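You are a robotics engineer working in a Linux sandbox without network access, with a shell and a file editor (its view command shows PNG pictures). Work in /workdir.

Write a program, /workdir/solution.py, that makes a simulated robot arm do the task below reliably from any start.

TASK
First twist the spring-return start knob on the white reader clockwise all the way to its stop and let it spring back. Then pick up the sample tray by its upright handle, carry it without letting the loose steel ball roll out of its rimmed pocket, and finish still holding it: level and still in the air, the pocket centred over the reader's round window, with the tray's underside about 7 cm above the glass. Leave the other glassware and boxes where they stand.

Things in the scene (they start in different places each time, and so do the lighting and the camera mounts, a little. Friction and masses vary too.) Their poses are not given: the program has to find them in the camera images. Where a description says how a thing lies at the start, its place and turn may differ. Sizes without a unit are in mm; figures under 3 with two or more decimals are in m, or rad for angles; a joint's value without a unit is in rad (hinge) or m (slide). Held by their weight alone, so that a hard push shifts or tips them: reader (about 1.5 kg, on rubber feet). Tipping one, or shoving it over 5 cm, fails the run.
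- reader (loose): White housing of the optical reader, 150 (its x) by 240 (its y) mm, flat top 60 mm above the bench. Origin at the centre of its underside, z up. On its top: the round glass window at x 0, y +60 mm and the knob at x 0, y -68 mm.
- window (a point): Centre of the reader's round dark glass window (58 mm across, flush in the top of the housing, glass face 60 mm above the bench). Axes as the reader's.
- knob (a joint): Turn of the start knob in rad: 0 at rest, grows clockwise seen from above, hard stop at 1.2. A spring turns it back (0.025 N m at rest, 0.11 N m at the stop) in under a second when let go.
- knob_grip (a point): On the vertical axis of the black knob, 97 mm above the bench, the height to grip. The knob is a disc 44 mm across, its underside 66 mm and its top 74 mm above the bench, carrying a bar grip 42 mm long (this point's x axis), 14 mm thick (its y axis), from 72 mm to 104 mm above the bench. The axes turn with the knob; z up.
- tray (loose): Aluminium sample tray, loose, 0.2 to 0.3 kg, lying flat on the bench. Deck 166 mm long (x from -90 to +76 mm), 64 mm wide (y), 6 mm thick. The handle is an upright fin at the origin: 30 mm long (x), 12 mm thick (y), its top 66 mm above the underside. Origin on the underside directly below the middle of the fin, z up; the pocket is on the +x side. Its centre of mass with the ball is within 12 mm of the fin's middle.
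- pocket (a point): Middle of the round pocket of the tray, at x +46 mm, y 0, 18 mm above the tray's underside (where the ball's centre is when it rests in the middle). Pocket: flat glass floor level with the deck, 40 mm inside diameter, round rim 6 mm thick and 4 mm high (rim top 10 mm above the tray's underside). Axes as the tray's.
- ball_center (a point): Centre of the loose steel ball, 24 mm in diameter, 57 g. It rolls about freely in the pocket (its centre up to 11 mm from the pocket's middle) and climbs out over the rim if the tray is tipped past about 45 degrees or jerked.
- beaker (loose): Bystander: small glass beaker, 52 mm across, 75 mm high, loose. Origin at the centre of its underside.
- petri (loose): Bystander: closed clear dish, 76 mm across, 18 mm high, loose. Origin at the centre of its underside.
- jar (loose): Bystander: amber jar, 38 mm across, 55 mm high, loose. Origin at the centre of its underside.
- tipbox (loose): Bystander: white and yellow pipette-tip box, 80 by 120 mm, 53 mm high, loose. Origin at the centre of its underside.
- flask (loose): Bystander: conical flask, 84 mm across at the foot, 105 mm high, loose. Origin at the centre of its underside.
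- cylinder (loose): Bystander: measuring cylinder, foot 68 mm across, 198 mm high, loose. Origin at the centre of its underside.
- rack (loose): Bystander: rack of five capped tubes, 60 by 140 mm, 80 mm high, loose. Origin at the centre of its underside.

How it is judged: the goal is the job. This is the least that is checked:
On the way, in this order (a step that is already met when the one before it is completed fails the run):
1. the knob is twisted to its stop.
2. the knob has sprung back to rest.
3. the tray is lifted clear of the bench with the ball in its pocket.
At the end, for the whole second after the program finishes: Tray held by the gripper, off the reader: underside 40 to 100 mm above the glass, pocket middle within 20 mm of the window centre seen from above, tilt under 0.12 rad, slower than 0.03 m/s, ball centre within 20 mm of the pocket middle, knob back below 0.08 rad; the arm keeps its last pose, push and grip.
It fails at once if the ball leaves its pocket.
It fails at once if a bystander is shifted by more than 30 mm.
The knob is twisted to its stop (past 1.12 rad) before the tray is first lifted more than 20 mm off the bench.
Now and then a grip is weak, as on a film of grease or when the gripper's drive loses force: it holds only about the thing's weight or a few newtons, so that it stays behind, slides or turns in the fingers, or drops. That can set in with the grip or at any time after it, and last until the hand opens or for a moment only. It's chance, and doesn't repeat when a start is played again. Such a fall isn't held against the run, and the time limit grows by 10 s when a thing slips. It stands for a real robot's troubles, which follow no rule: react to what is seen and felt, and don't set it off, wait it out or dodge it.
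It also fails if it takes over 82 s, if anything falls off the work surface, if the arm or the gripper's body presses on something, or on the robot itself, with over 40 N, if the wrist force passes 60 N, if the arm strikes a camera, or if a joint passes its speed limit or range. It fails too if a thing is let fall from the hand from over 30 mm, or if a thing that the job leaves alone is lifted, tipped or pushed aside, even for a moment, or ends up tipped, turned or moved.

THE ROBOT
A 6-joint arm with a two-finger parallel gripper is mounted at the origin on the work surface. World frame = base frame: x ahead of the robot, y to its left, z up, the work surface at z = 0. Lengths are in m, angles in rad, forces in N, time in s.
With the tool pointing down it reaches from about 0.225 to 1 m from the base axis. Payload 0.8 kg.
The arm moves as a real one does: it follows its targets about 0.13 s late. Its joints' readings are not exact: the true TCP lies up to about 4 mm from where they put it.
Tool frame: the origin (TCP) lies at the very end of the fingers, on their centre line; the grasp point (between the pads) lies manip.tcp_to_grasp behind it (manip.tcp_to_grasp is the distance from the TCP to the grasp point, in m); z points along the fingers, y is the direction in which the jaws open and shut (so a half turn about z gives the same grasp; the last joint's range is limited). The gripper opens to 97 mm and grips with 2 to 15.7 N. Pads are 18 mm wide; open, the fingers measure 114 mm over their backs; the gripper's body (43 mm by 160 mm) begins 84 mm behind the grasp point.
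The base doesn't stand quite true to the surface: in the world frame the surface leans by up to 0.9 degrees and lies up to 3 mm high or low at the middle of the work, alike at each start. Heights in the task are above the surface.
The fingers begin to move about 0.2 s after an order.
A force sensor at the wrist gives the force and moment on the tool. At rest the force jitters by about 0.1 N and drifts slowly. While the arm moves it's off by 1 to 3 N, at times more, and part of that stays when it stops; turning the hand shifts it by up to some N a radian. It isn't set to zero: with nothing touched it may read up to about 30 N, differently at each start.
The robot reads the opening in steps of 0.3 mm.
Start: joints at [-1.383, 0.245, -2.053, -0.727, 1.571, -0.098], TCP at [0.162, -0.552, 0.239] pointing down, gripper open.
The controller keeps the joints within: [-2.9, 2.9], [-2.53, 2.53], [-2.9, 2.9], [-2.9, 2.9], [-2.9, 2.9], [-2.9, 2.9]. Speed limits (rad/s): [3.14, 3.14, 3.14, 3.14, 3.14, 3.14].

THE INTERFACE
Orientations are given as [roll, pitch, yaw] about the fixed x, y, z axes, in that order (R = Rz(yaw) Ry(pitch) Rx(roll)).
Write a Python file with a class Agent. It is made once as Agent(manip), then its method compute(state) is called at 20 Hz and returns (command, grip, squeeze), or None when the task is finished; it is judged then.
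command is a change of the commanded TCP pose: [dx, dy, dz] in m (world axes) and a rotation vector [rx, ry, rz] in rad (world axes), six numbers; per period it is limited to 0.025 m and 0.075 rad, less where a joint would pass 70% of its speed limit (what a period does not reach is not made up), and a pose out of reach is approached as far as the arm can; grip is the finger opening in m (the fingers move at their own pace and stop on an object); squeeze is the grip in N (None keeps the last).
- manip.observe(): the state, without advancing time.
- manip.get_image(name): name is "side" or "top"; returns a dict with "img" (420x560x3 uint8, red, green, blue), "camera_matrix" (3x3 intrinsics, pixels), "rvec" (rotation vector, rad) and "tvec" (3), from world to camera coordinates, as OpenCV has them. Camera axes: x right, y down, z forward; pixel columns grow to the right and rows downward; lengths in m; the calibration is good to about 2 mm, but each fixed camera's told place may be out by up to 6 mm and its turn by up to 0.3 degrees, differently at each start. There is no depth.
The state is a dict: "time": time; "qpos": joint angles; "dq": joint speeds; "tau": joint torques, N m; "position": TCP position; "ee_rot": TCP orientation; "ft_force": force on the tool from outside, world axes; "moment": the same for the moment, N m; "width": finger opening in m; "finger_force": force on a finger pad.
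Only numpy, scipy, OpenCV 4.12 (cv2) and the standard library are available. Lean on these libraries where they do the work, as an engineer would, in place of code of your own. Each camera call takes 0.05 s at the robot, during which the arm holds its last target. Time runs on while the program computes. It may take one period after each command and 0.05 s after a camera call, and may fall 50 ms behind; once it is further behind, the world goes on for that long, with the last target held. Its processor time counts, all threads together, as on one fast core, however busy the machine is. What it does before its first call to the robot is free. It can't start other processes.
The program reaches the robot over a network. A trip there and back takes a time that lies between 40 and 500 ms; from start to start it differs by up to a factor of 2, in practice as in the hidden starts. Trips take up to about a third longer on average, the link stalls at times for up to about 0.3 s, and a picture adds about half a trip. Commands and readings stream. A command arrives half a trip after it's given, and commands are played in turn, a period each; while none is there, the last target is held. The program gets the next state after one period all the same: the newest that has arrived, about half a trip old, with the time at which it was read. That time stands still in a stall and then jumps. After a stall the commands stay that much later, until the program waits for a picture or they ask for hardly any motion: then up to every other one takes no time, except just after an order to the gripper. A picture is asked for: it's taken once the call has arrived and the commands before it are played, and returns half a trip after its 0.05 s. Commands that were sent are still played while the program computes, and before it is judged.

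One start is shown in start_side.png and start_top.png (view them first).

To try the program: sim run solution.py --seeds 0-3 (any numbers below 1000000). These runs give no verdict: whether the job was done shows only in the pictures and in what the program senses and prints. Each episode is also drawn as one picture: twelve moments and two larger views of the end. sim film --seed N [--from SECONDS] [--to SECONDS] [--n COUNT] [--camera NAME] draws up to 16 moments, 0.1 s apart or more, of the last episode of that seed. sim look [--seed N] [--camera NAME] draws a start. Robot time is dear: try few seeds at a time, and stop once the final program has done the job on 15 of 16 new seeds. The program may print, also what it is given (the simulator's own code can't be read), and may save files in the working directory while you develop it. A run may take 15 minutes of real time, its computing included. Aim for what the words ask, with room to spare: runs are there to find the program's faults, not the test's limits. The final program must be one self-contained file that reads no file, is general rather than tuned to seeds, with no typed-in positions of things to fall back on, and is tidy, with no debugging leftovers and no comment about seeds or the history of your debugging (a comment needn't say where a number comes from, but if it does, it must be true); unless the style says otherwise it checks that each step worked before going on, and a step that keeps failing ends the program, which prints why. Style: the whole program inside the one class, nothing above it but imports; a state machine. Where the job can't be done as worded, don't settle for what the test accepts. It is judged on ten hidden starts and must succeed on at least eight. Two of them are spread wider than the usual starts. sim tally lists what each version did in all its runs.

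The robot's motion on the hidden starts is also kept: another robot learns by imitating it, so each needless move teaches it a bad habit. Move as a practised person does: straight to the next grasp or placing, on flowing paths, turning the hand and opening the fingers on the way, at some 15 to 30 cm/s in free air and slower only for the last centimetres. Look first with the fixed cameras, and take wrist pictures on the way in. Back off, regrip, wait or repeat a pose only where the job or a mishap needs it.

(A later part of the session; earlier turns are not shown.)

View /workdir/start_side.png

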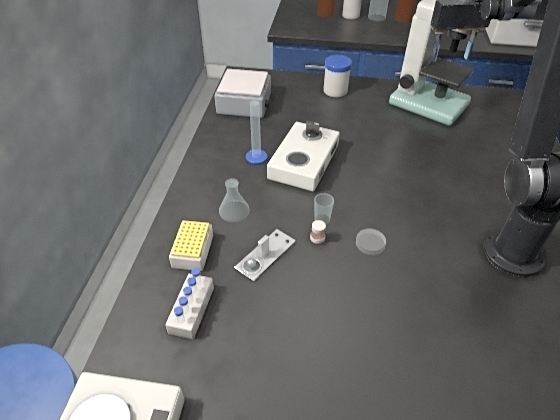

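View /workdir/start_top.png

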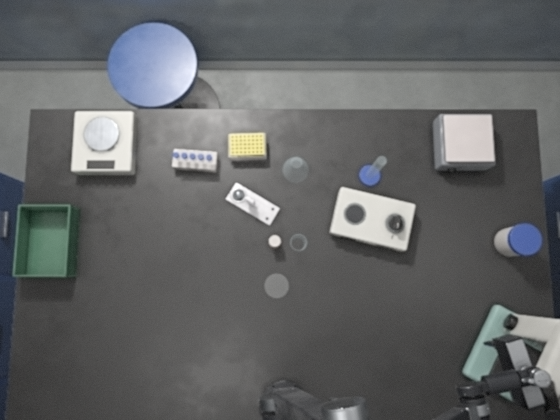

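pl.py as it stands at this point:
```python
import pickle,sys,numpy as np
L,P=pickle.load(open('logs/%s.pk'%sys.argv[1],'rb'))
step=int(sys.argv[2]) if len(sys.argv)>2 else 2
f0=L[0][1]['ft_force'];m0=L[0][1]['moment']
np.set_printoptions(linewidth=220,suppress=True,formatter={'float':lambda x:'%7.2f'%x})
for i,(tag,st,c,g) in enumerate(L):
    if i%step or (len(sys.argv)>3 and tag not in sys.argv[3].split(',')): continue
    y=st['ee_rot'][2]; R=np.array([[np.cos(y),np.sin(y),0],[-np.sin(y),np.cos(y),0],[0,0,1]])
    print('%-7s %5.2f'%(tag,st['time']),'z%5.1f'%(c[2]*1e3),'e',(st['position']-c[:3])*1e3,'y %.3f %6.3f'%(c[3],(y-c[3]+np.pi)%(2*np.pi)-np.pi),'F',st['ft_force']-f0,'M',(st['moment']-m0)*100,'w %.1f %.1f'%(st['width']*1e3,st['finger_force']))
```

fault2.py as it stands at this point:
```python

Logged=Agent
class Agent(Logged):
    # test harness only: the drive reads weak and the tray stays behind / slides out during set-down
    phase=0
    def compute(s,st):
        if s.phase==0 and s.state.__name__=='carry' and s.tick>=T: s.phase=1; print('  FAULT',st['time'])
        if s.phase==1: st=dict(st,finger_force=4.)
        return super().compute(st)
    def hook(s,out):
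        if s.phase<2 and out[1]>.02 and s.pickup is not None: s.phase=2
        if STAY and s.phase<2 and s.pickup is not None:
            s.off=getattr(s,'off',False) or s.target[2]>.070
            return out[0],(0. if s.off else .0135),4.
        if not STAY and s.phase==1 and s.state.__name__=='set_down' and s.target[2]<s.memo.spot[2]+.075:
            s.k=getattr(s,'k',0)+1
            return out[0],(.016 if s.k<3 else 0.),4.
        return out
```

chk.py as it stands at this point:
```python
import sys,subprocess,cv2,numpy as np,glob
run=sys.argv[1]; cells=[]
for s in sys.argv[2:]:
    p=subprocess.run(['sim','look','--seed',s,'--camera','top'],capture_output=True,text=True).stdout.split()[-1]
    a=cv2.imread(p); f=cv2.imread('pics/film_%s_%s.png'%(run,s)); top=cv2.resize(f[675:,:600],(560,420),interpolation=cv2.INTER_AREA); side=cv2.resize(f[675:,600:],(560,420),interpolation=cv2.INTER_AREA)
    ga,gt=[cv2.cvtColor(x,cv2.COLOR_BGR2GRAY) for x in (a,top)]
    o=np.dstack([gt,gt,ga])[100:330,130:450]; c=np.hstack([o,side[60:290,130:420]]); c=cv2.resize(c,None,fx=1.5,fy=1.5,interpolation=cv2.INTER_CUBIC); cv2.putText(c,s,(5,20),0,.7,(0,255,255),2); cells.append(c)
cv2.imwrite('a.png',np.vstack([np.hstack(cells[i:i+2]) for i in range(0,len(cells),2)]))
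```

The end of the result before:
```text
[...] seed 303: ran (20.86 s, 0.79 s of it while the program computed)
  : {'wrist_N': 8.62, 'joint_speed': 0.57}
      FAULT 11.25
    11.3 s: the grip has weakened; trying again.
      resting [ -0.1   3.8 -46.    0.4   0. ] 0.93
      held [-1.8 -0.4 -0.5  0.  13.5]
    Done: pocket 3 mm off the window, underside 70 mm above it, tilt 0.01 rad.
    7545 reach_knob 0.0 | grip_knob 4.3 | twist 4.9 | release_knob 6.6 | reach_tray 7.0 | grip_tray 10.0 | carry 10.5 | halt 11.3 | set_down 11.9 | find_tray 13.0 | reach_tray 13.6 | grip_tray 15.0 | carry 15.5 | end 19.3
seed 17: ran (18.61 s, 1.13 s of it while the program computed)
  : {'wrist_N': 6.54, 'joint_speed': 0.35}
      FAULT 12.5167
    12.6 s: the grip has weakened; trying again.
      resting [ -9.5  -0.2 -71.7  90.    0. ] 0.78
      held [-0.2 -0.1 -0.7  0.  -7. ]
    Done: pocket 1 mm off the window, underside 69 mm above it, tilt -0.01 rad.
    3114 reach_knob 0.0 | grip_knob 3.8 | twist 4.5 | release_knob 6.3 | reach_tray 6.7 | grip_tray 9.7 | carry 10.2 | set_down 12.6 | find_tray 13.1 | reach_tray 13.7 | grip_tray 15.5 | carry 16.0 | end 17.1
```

```bash
cd /workdir; sed -i "s/        if s.phase==1: st=dict(st,finger_force=4.)/        if s.phase==1: st=dict(st,finger_force=4.)\n        if s.phase==0 and s.state.__name__=='carry': st=dict(st,finger_force=15.7)/; s/s.off=getattr(s,'off',False) or s.target\[2\]>.070/s.off=getattr(s,'off',False) or s.now['position'][2]>.052/" fault2.py
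mk(){ (cat solution.py wrap.py fault2.py; echo "T=$2;STAY=$3") > $1; }
mk f1.py 4 1; mk f2.py 7 1
for p in "f1 303" "f2 303"; do set -- $p; sim run $1.py --seeds $2 | grep -v -e 'knob \[' -e printed -e drawn -e calib -e '1 run'| sed 's/peaks (.*limit)//'; python3 pl.py 7545 2 halt,set_down,find_tray | cut -c1-170 | head -9; done
```

```text
seed 303: ran (18.93 s, 0.62 s of it while the program computed)
  : {'wrist_N': 7.82, 'joint_speed': 0.57}
      FAULT 10.575
    10.7 s: the grip has weakened; trying again.
      resting [ -0.    3.7 -44.2  -8.6   0. ] 0.95
      held [-1.8 -0.4 -0.7  0.  14.5]
    Done: pocket 3 mm off the window, underside 70 mm above it, tilt 0.01 rad.
    7545 reach_knob 0.0 | grip_knob 4.1 | twist 4.8 | release_knob 6.5 | reach_tray 6.8 | grip_tray 9.8 | carry 10.3 | halt 10.7 | find_tray 11.2 | reach_tray 11.8 | grip_tray 13.0 | carry 13.6 | end 17.4
halt    10.72 z 72.5 e [  -1.48    0.92  -30.46] y 0.474 -0.000 F [   0.53   -0.44   -0.85] M [ -34.73    6.08  -50.52] w 13.4 4.0
halt    10.82 z 81.0 e [  -1.81    1.27  -27.18] y 0.474 -0.000 F [   0.67   -0.46   -0.45] M [ -31.53    7.40  -50.51] w 13.4 4.0
halt    10.93 z 83.1 e [  -2.46    1.97  -15.81] y 0.474 -0.000 F [   1.35    0.67   -0.03] M [ -25.21   10.94  -50.73] w 13.4 4.0
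halt    11.03 z 83.1 e [  -3.12    2.63   -6.35] y 0.474 -0.000 F [   0.60    0.88    0.52] M [ -27.79   12.36  -48.55] w 13.4 4.0
halt    11.12 z 83.1 e [  -2.54    2.03   -2.10] y 0.474 -0.000 F [   0.23    1.06    0.41] M [ -25.67   11.20  -49.58] w 9.3 4.0
find_tray 11.22 z 83.1 e [  -1.63    1.09   -1.07] y 0.474 -0.000 F [  -0.09    0.80    0.27] M [ -26.44   10.08  -50.15] w 1.4 0.0
find_tray 11.32 z 83.1 e [  -1.08    0.53   -0.76] y 0.474 -0.000 F [  -0.08    0.69    0.02] M [ -24.72   11.72  -49.53] w 0.5 0.0
find_tray 11.43 z 83.1 e [  -0.73    0.18   -0.53] y 0.474 -0.000 F [   0.07    0.63    0.06] M [ -25.41   10.44  -51.31] w 0.5 0.0
find_tray 11.53 z 83.1 e [  -0.38   -0.19    0.14] y 0.474 -0.000 F [  -0.15    0.92    0.31] M [ -24.44   11.07  -50.09] w 10.6 0.0
seed 303: ran (19.3 s, 0.78 s of it while the program computed)
  : {'wrist_N': 8.64, 'joint_speed': 0.57}
      FAULT 10.9167
    11.0 s: the grip has weakened; trying again.
      resting [  1.5   2.5 -63.9  -9.7   0. ] 0.94
      held [-2.  -0.5 -1.1  0.  15.5]
    Done: pocket 3 mm off the window, underside 69 mm above it, tilt 0.02 rad.
    7545 reach_knob 0.0 | grip_knob 4.3 | twist 5.0 | release_knob 6.7 | reach_tray 7.0 | grip_tray 10.0 | carry 10.5 | halt 11.0 | find_tray 11.4 | reach_tray 12.0 | grip_tray 13.4 | carry 14.0 | end 17.8
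halt    11.02 z 90.1 e [  -1.90    1.20  -36.32] y 0.474 -0.000 F [   1.19    0.05    0.07] M [ -33.61    7.82  -50.89] w 13.4 4.0
halt    11.12 z102.7 e [  -3.03    2.38  -34.38] y 0.474 -0.000 F [   0.12    1.43    0.28] M [ -25.44   10.62  -50.32] w 13.4 4.0
halt    11.22 z108.1 e [  -4.32    3.72  -24.64] y 0.474 -0.000 F [  -0.07    0.90    0.06] M [ -24.81   12.28  -48.85] w 13.4 4.0
halt    11.32 z108.5 e [  -3.92    3.29  -11.71] y 0.474 -0.000 F [   0.06    0.30   -0.30] M [ -26.07   12.24  -50.06] w 9.3 4.0
find_tray 11.42 z108.5 e [  -3.01    2.37   -4.08] y 0.474 -0.000 F [   0.23    1.12    1.19] M [ -25.83   10.95  -50.57] w 1.4 0.0
find_tray 11.52 z108.5 e [  -1.96    1.29   -1.61] y 0.474 -0.000 F [  -0.62    0.77    0.50] M [ -24.34   10.01  -49.36] w 0.5 0.0
find_tray 11.62 z108.5 e [  -1.39    0.71   -1.18] y 0.474 -0.000 F [  -0.28    0.53    0.10] M [ -25.56   11.87  -49.16] w 0.5 0.0
find_tray 11.72 z108.5 e [  -0.93    0.22   -0.69] y 0.474 -0.000 F [  -0.31    0.85    0.22] M [ -24.55   11.52  -49.59] w 10.6 0.0
find_tray 11.82 z108.5 e [  -0.56   -0.15   -0.13] y 0.474 -0.000 F [  -0.13    0.81    0.29] M [ -24.67   11.35  -50.56] w 24.8 0.0
```

```bash
cd /workdir; awk 'length>112' solution.py; md5sum solution.py; sim run solution.py --seeds 400-407 | tee o1.txt | grep -v -e printed: -e drawn | sed 's/peaks (.*limit)//'; sim run solution.py --seeds 408-415 | tee o2.txt | grep -v -e printed: -e drawn | sed 's/peaks (.*limit)//'; grep -h drawn o1.txt o2.txt | sed -n '1p;9p'
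```

```text
e1c007c6207a2152de9d49b3ec15295e  solution.py
seed 400: ran (15.43 s, 0.61 s of it while the program computed)
  : {'wrist_N': 6.81, 'joint_speed': 0.45}
    Done: pocket 1 mm off the window, underside 71 mm above it, tilt 0.01 rad.
seed 401: ran (16.23 s, 0.71 s of it while the program computed)
  : {'wrist_N': 21.08, 'joint_speed': 0.35}
    Done: pocket 4 mm off the window, underside 71 mm above it, tilt -0.01 rad.
seed 402: ran (16.14 s, 0.72 s of it while the program computed)
  : {'wrist_N': 7.86, 'joint_speed': 0.49}
    Done: pocket 2 mm off the window, underside 75 mm above it, tilt -0.00 rad.
seed 403: ran (16.42 s, 0.46 s of it while the program computed)
  : {'wrist_N': 4.99, 'joint_speed': 0.49}
    Done: pocket 4 mm off the window, underside 71 mm above it, tilt 0.01 rad.
seed 404: ran (12.94 s, 0.62 s of it while the program computed)
  : {'wrist_N': 10.23, 'joint_speed': 0.38}
    Done: pocket 3 mm off the window, underside 67 mm above it, tilt -0.01 rad.
seed 405: ran (14.88 s, 0.76 s of it while the program computed)
  : {'wrist_N': 8.72, 'joint_speed': 0.5}
    Done: pocket 3 mm off the window, underside 69 mm above it, tilt 0.02 rad.
seed 406: ran (14.44 s, 0.72 s of it while the program computed)
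  : {'wrist_N': 6.8, 'joint_speed': 0.35}
    Done: pocket 0 mm off the window, underside 75 mm above it, tilt 0.02 rad.
seed 407: ran (15.3 s, 0.48 s of it while the program computed)
  : {'wrist_N': 17.8, 'joint_speed': 0.35}
    Done: pocket 6 mm off the window, underside 73 mm above it, tilt 0.01 rad.
8 run
seed 408: ran (14.26 s, 0.5 s of it while the program computed)
  : {'wrist_N': 9.14, 'joint_speed': 0.35}
    Done: pocket 1 mm off the window, underside 70 mm above it, tilt 0.00 rad.
seed 409: ran (14.32 s, 0.42 s of it while the program computed)
  : {'wrist_N': 17.53, 'joint_speed': 0.35}
    Done: pocket 5 mm off the window, underside 68 mm above it, tilt -0.03 rad.
seed 410: ran (14.34 s, 0.52 s of it while the program computed)
  : {'wrist_N': 11.42, 'joint_speed': 0.41}
    Done: pocket 0 mm off the window, underside 73 mm above it, tilt 0.01 rad.
seed 411: ran (16.67 s, 0.62 s of it while the program computed)
  : {'wrist_N': 7.66, 'joint_speed': 0.35}
    Done: pocket 4 mm off the window, underside 75 mm above it, tilt -0.01 rad.
seed 412: ran (16.67 s, 0.66 s of it while the program computed)
  : {'wrist_N': 7.73, 'joint_speed': 0.46}
    10.1 s: the grip has weakened; trying again.
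    Done: pocket 0 mm off the window, underside 71 mm above it, tilt -0.02 rad.
seed 413: ran (14.48 s, 0.66 s of it while the program computed)
  : {'wrist_N': 8.67, 'joint_speed': 0.35}
    Done: pocket 0 mm off the window, underside 74 mm above it, tilt -0.02 rad.
seed 414: ran (15.24 s, 0.67 s of it while the program computed)
  : {'wrist_N': 8.19, 'joint_speed': 0.35}
    Done: pocket 1 mm off the window, underside 70 mm above it, tilt 0.00 rad.
seed 415: ran (14.75 s, 0.75 s of it while the program computed)
  : {'wrist_N': 5.48, 'joint_speed': 0.38}
    Done: pocket 1 mm off the window, underside 70 mm above it, tilt 0.01 rad.
8 run
seed 400 drawn, picture: /workdir/pics/film_103_400.png
seed 408 drawn, picture: /workdir/pics/film_111_408.png
```

```bash
cd /workdir; sed -i 's/side\[60:290,130:420\]/cv2.resize(side[70:410,100:470],(290,230),interpolation=cv2.INTER_AREA)/; s/\[100:330,130:450\]/[100:330,120:440]/' chk.py; python3 chk.py 103 400 401 402 403 404 405 406 407; cp a.png b.png; python3 chk.py 111 408 409 410 411 412 413 414 415; sim tally | tail -12; sed -n 1,58p solution.py
```

View /workdir/b.png

View /workdir/a.png

```text
version 15, solution.py: 8 runs, on seeds 100-107; peak wrist force 13 N, highest fall 0 mm, largest shift of a thing to be left alone 0 mm
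version 16, solution.py: 16 runs, on seeds 200-215; peak wrist force 40 N, highest fall 0 mm, largest shift of a thing to be left alone 0 mm
version 17, dev.py: 1 runs, on seeds 209; peak wrist force 38 N, highest fall 0 mm, largest shift of a thing to be left alone 0 mm
version 18, dev.py: 4 runs, on seeds 10,203,209,211; peak wrist force 26 N, highest fall 0 mm, largest shift of a thing to be left alone 0 mm
version 19, solution.py: 16 runs, on seeds 300-315; peak wrist force 61 N, highest fall 0 mm, largest shift of a thing to be left alone 0 mm
version 20, f1.py: 1 runs, on seeds 303; peak wrist force 8 N, highest fall 0 mm, largest shift of a thing to be left alone 0 mm
version 21, f2.py: 1 runs, on seeds 303; peak wrist force 8 N, highest fall 0 mm, largest shift of a thing to be left alone 0 mm
version 22, f3.py: 1 runs, on seeds 303; peak wrist force 9 N, highest fall 60 mm, largest shift of a thing to be left alone 0 mm
version 23, f4.py: 1 runs, on seeds 17; peak wrist force 6 N, highest fall 47 mm, largest shift of a thing to be left alone 0 mm
version 24, f1.py: 1 runs, on seeds 303; peak wrist force 8 N, highest fall 0 mm, largest shift of a thing to be left alone 0 mm
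version 25, f2.py: 1 runs, on seeds 303; peak wrist force 9 N, highest fall 0 mm, largest shift of a thing to be left alone 0 mm
version 26, solution.py as it stands: 16 runs, on seeds 400-415; peak wrist force 21 N, highest fall 1 mm, largest shift of a thing to be left alone 0 mm
from collections import deque
from types import SimpleNamespace

import cv2
import numpy as np
from scipy.optimize import least_squares


class Agent:
    """Twists the reader's knob, then holds the tray's pocket over the reader's window.

    A state machine: each state is a method that runs once a period.
        survey > reach_knob > grip_knob > twist > release_knob > reach_tray > grip_tray
        > carry > inspect
    After a mishap: rewind (knob), halt > set_down > let_go (tray slipping), find_tray (tray lost).

    A hand pose is [x, y, z, yaw], with the fingers pointing down.
    A thing's pose is [x, y, z, yaw, pitch].
    """

    DT = 0.05
    MAX_TRIES = 4

    # The things, in their own axes.
    READER_TOP = 0.060
    WINDOW = np.array([0.0, 0.060, 0.060])
    REST_SPOT = np.array([0.0, 0.056, 0.058])   # for the deck's middle: clear of the knob
    KNOB = np.array([0.0, -0.068, 0.097])
    BAR_TOP = 0.104
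    BAR_THICKNESS = 0.014
    KNOB_STOP = 1.2
    FIN_THICKNESS = 0.012
    FIN_GRIP = np.array([0.004, 0.0, 0.049])    # about above the centre of mass
    POCKET = np.array([0.046, 0.0, 0.0])
    DECK_MIDDLE = np.array([-0.007, 0.0, 0.0])
    HOVER = 0.070

    # The hand.
    KNOB_OPENING = 0.064    # the bar can spin between the fingers
    TRAY_OPENING = 0.048    # the fingers' backs are about as wide as the deck
    LIGHT_GRIP = 2.0
    TWIST_GRIP = 9.0        # beats the spring, yet lets the pads slide before the wrist is strained
    FIRM_GRIP = 15.7
    WRIST_RANGE = 2.75
    STIFFNESS = 3000.0      # sideways, N/m: give that the joints' readings don't show

    # Free air: above everything but the measuring cylinder, which is passed at a distance.
    CLEAR_HEIGHT = 0.138
    CYLINDER_BERTH = 0.050

    # The part of the bench that is searched: corner and size.
    AREA_CORNER = np.array([0.15, -0.62])
    AREA_SIZE = np.array([0.78, 1.24])

    def __init__(self, manip):
        self.manip = manip
        self.reader_model = self.make_model(
            (-0.075, 0.075, 0.120), self.READER_TOP, cell=0.006, headings=72,
```

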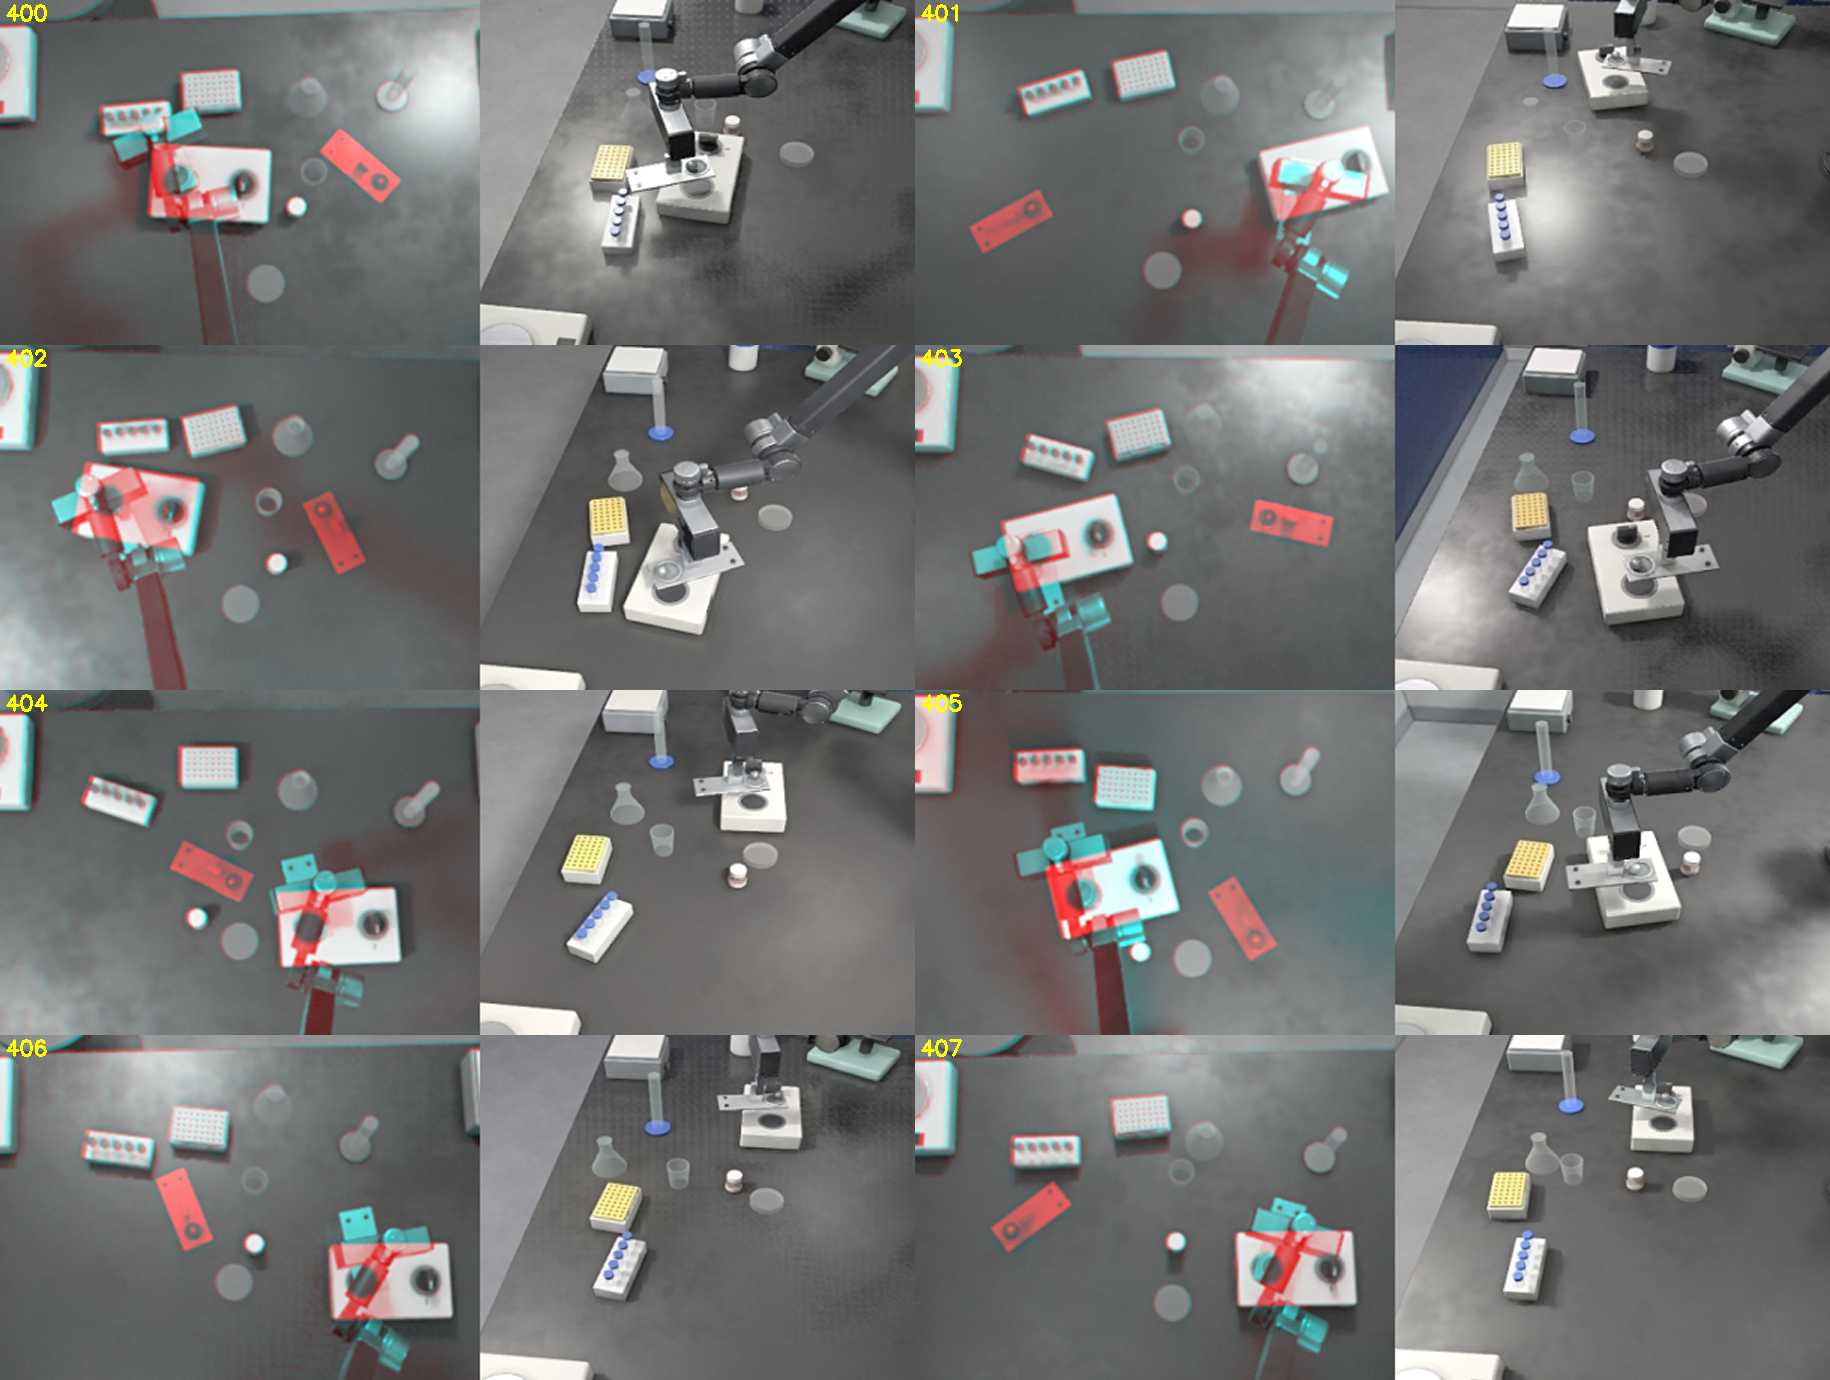

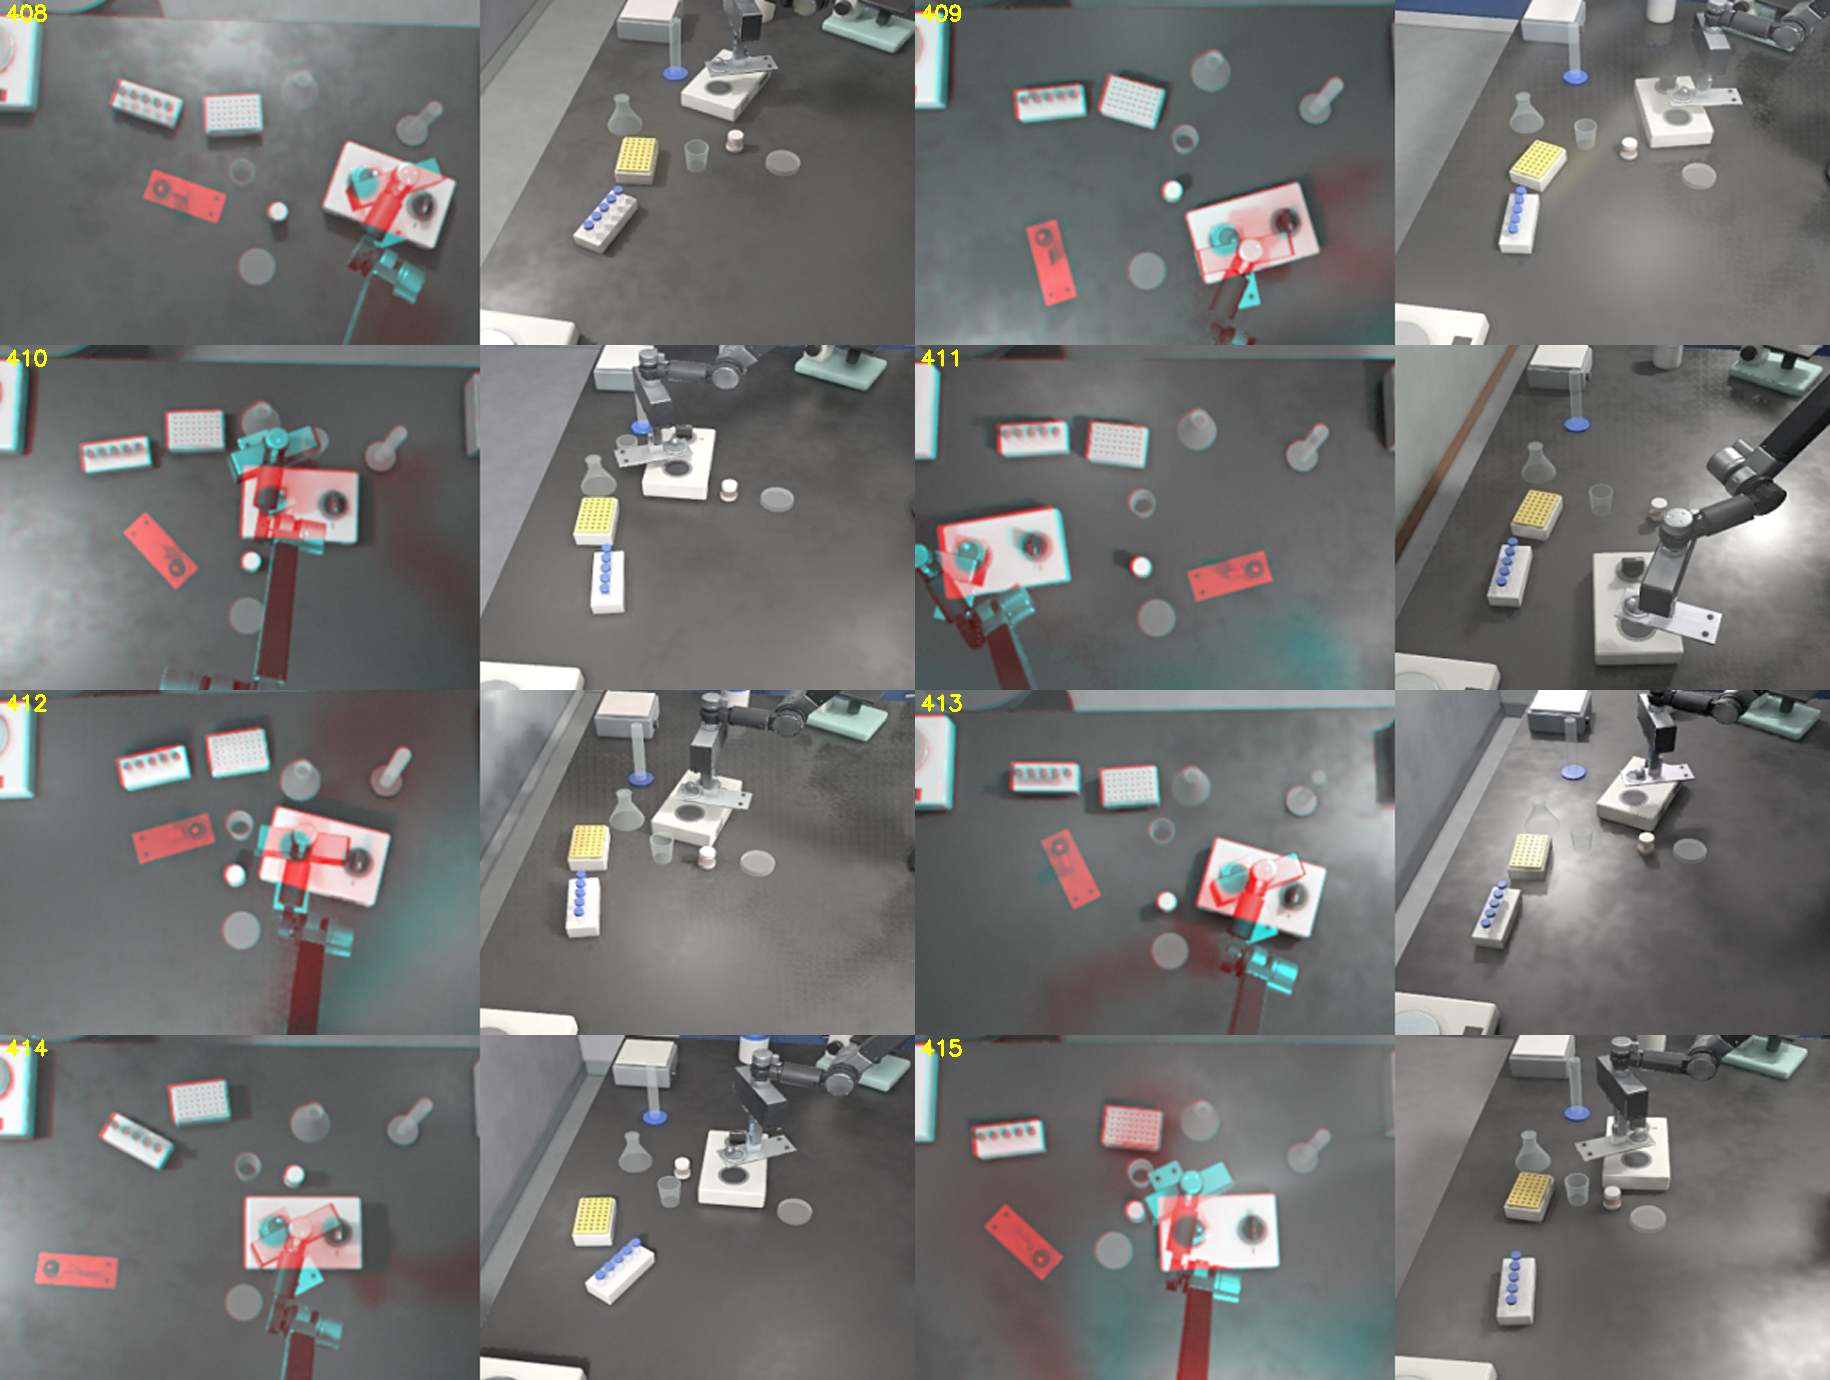

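```bash
cd /workdir; sim tally | head -16; md5sum solution.py
```

```text
versions 1-14: 44 runs
version 15, solution.py: 8 runs, on seeds 100-107; peak wrist force 13 N, highest fall 0 mm, largest shift of a thing to be left alone 0 mm
version 16, solution.py: 16 runs, on seeds 200-215; peak wrist force 40 N, highest fall 0 mm, largest shift of a thing to be left alone 0 mm
version 17, dev.py: 1 runs, on seeds 209; peak wrist force 38 N, highest fall 0 mm, largest shift of a thing to be left alone 0 mm
version 18, dev.py: 4 runs, on seeds 10,203,209,211; peak wrist force 26 N, highest fall 0 mm, largest shift of a thing to be left alone 0 mm
version 19, solution.py: 16 runs, on seeds 300-315; peak wrist force 61 N, highest fall 0 mm, largest shift of a thing to be left alone 0 mm
version 20, f1.py: 1 runs, on seeds 303; peak wrist force 8 N, highest fall 0 mm, largest shift of a thing to be left alone 0 mm
version 21, f2.py: 1 runs, on seeds 303; peak wrist force 8 N, highest fall 0 mm, largest shift of a thing to be left alone 0 mm
version 22, f3.py: 1 runs, on seeds 303; peak wrist force 9 N, highest fall 60 mm, largest shift of a thing to be left alone 0 mm
version 23, f4.py: 1 runs, on seeds 17; peak wrist force 6 N, highest fall 47 mm, largest shift of a thing to be left alone 0 mm
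version 24, f1.py: 1 runs, on seeds 303; peak wrist force 8 N, highest fall 0 mm, largest shift of a thing to be left alone 0 mm
version 25, f2.py: 1 runs, on seeds 303; peak wrist force 9 N, highest fall 0 mm, largest shift of a thing to be left alone 0 mm
version 26, solution.py as it stands: 16 runs, on seeds 400-415; peak wrist force 21 N, highest fall 1 mm, largest shift of a thing to be left alone 0 mm
e1c007c6207a2152de9d49b3ec15295e  solution.py
```

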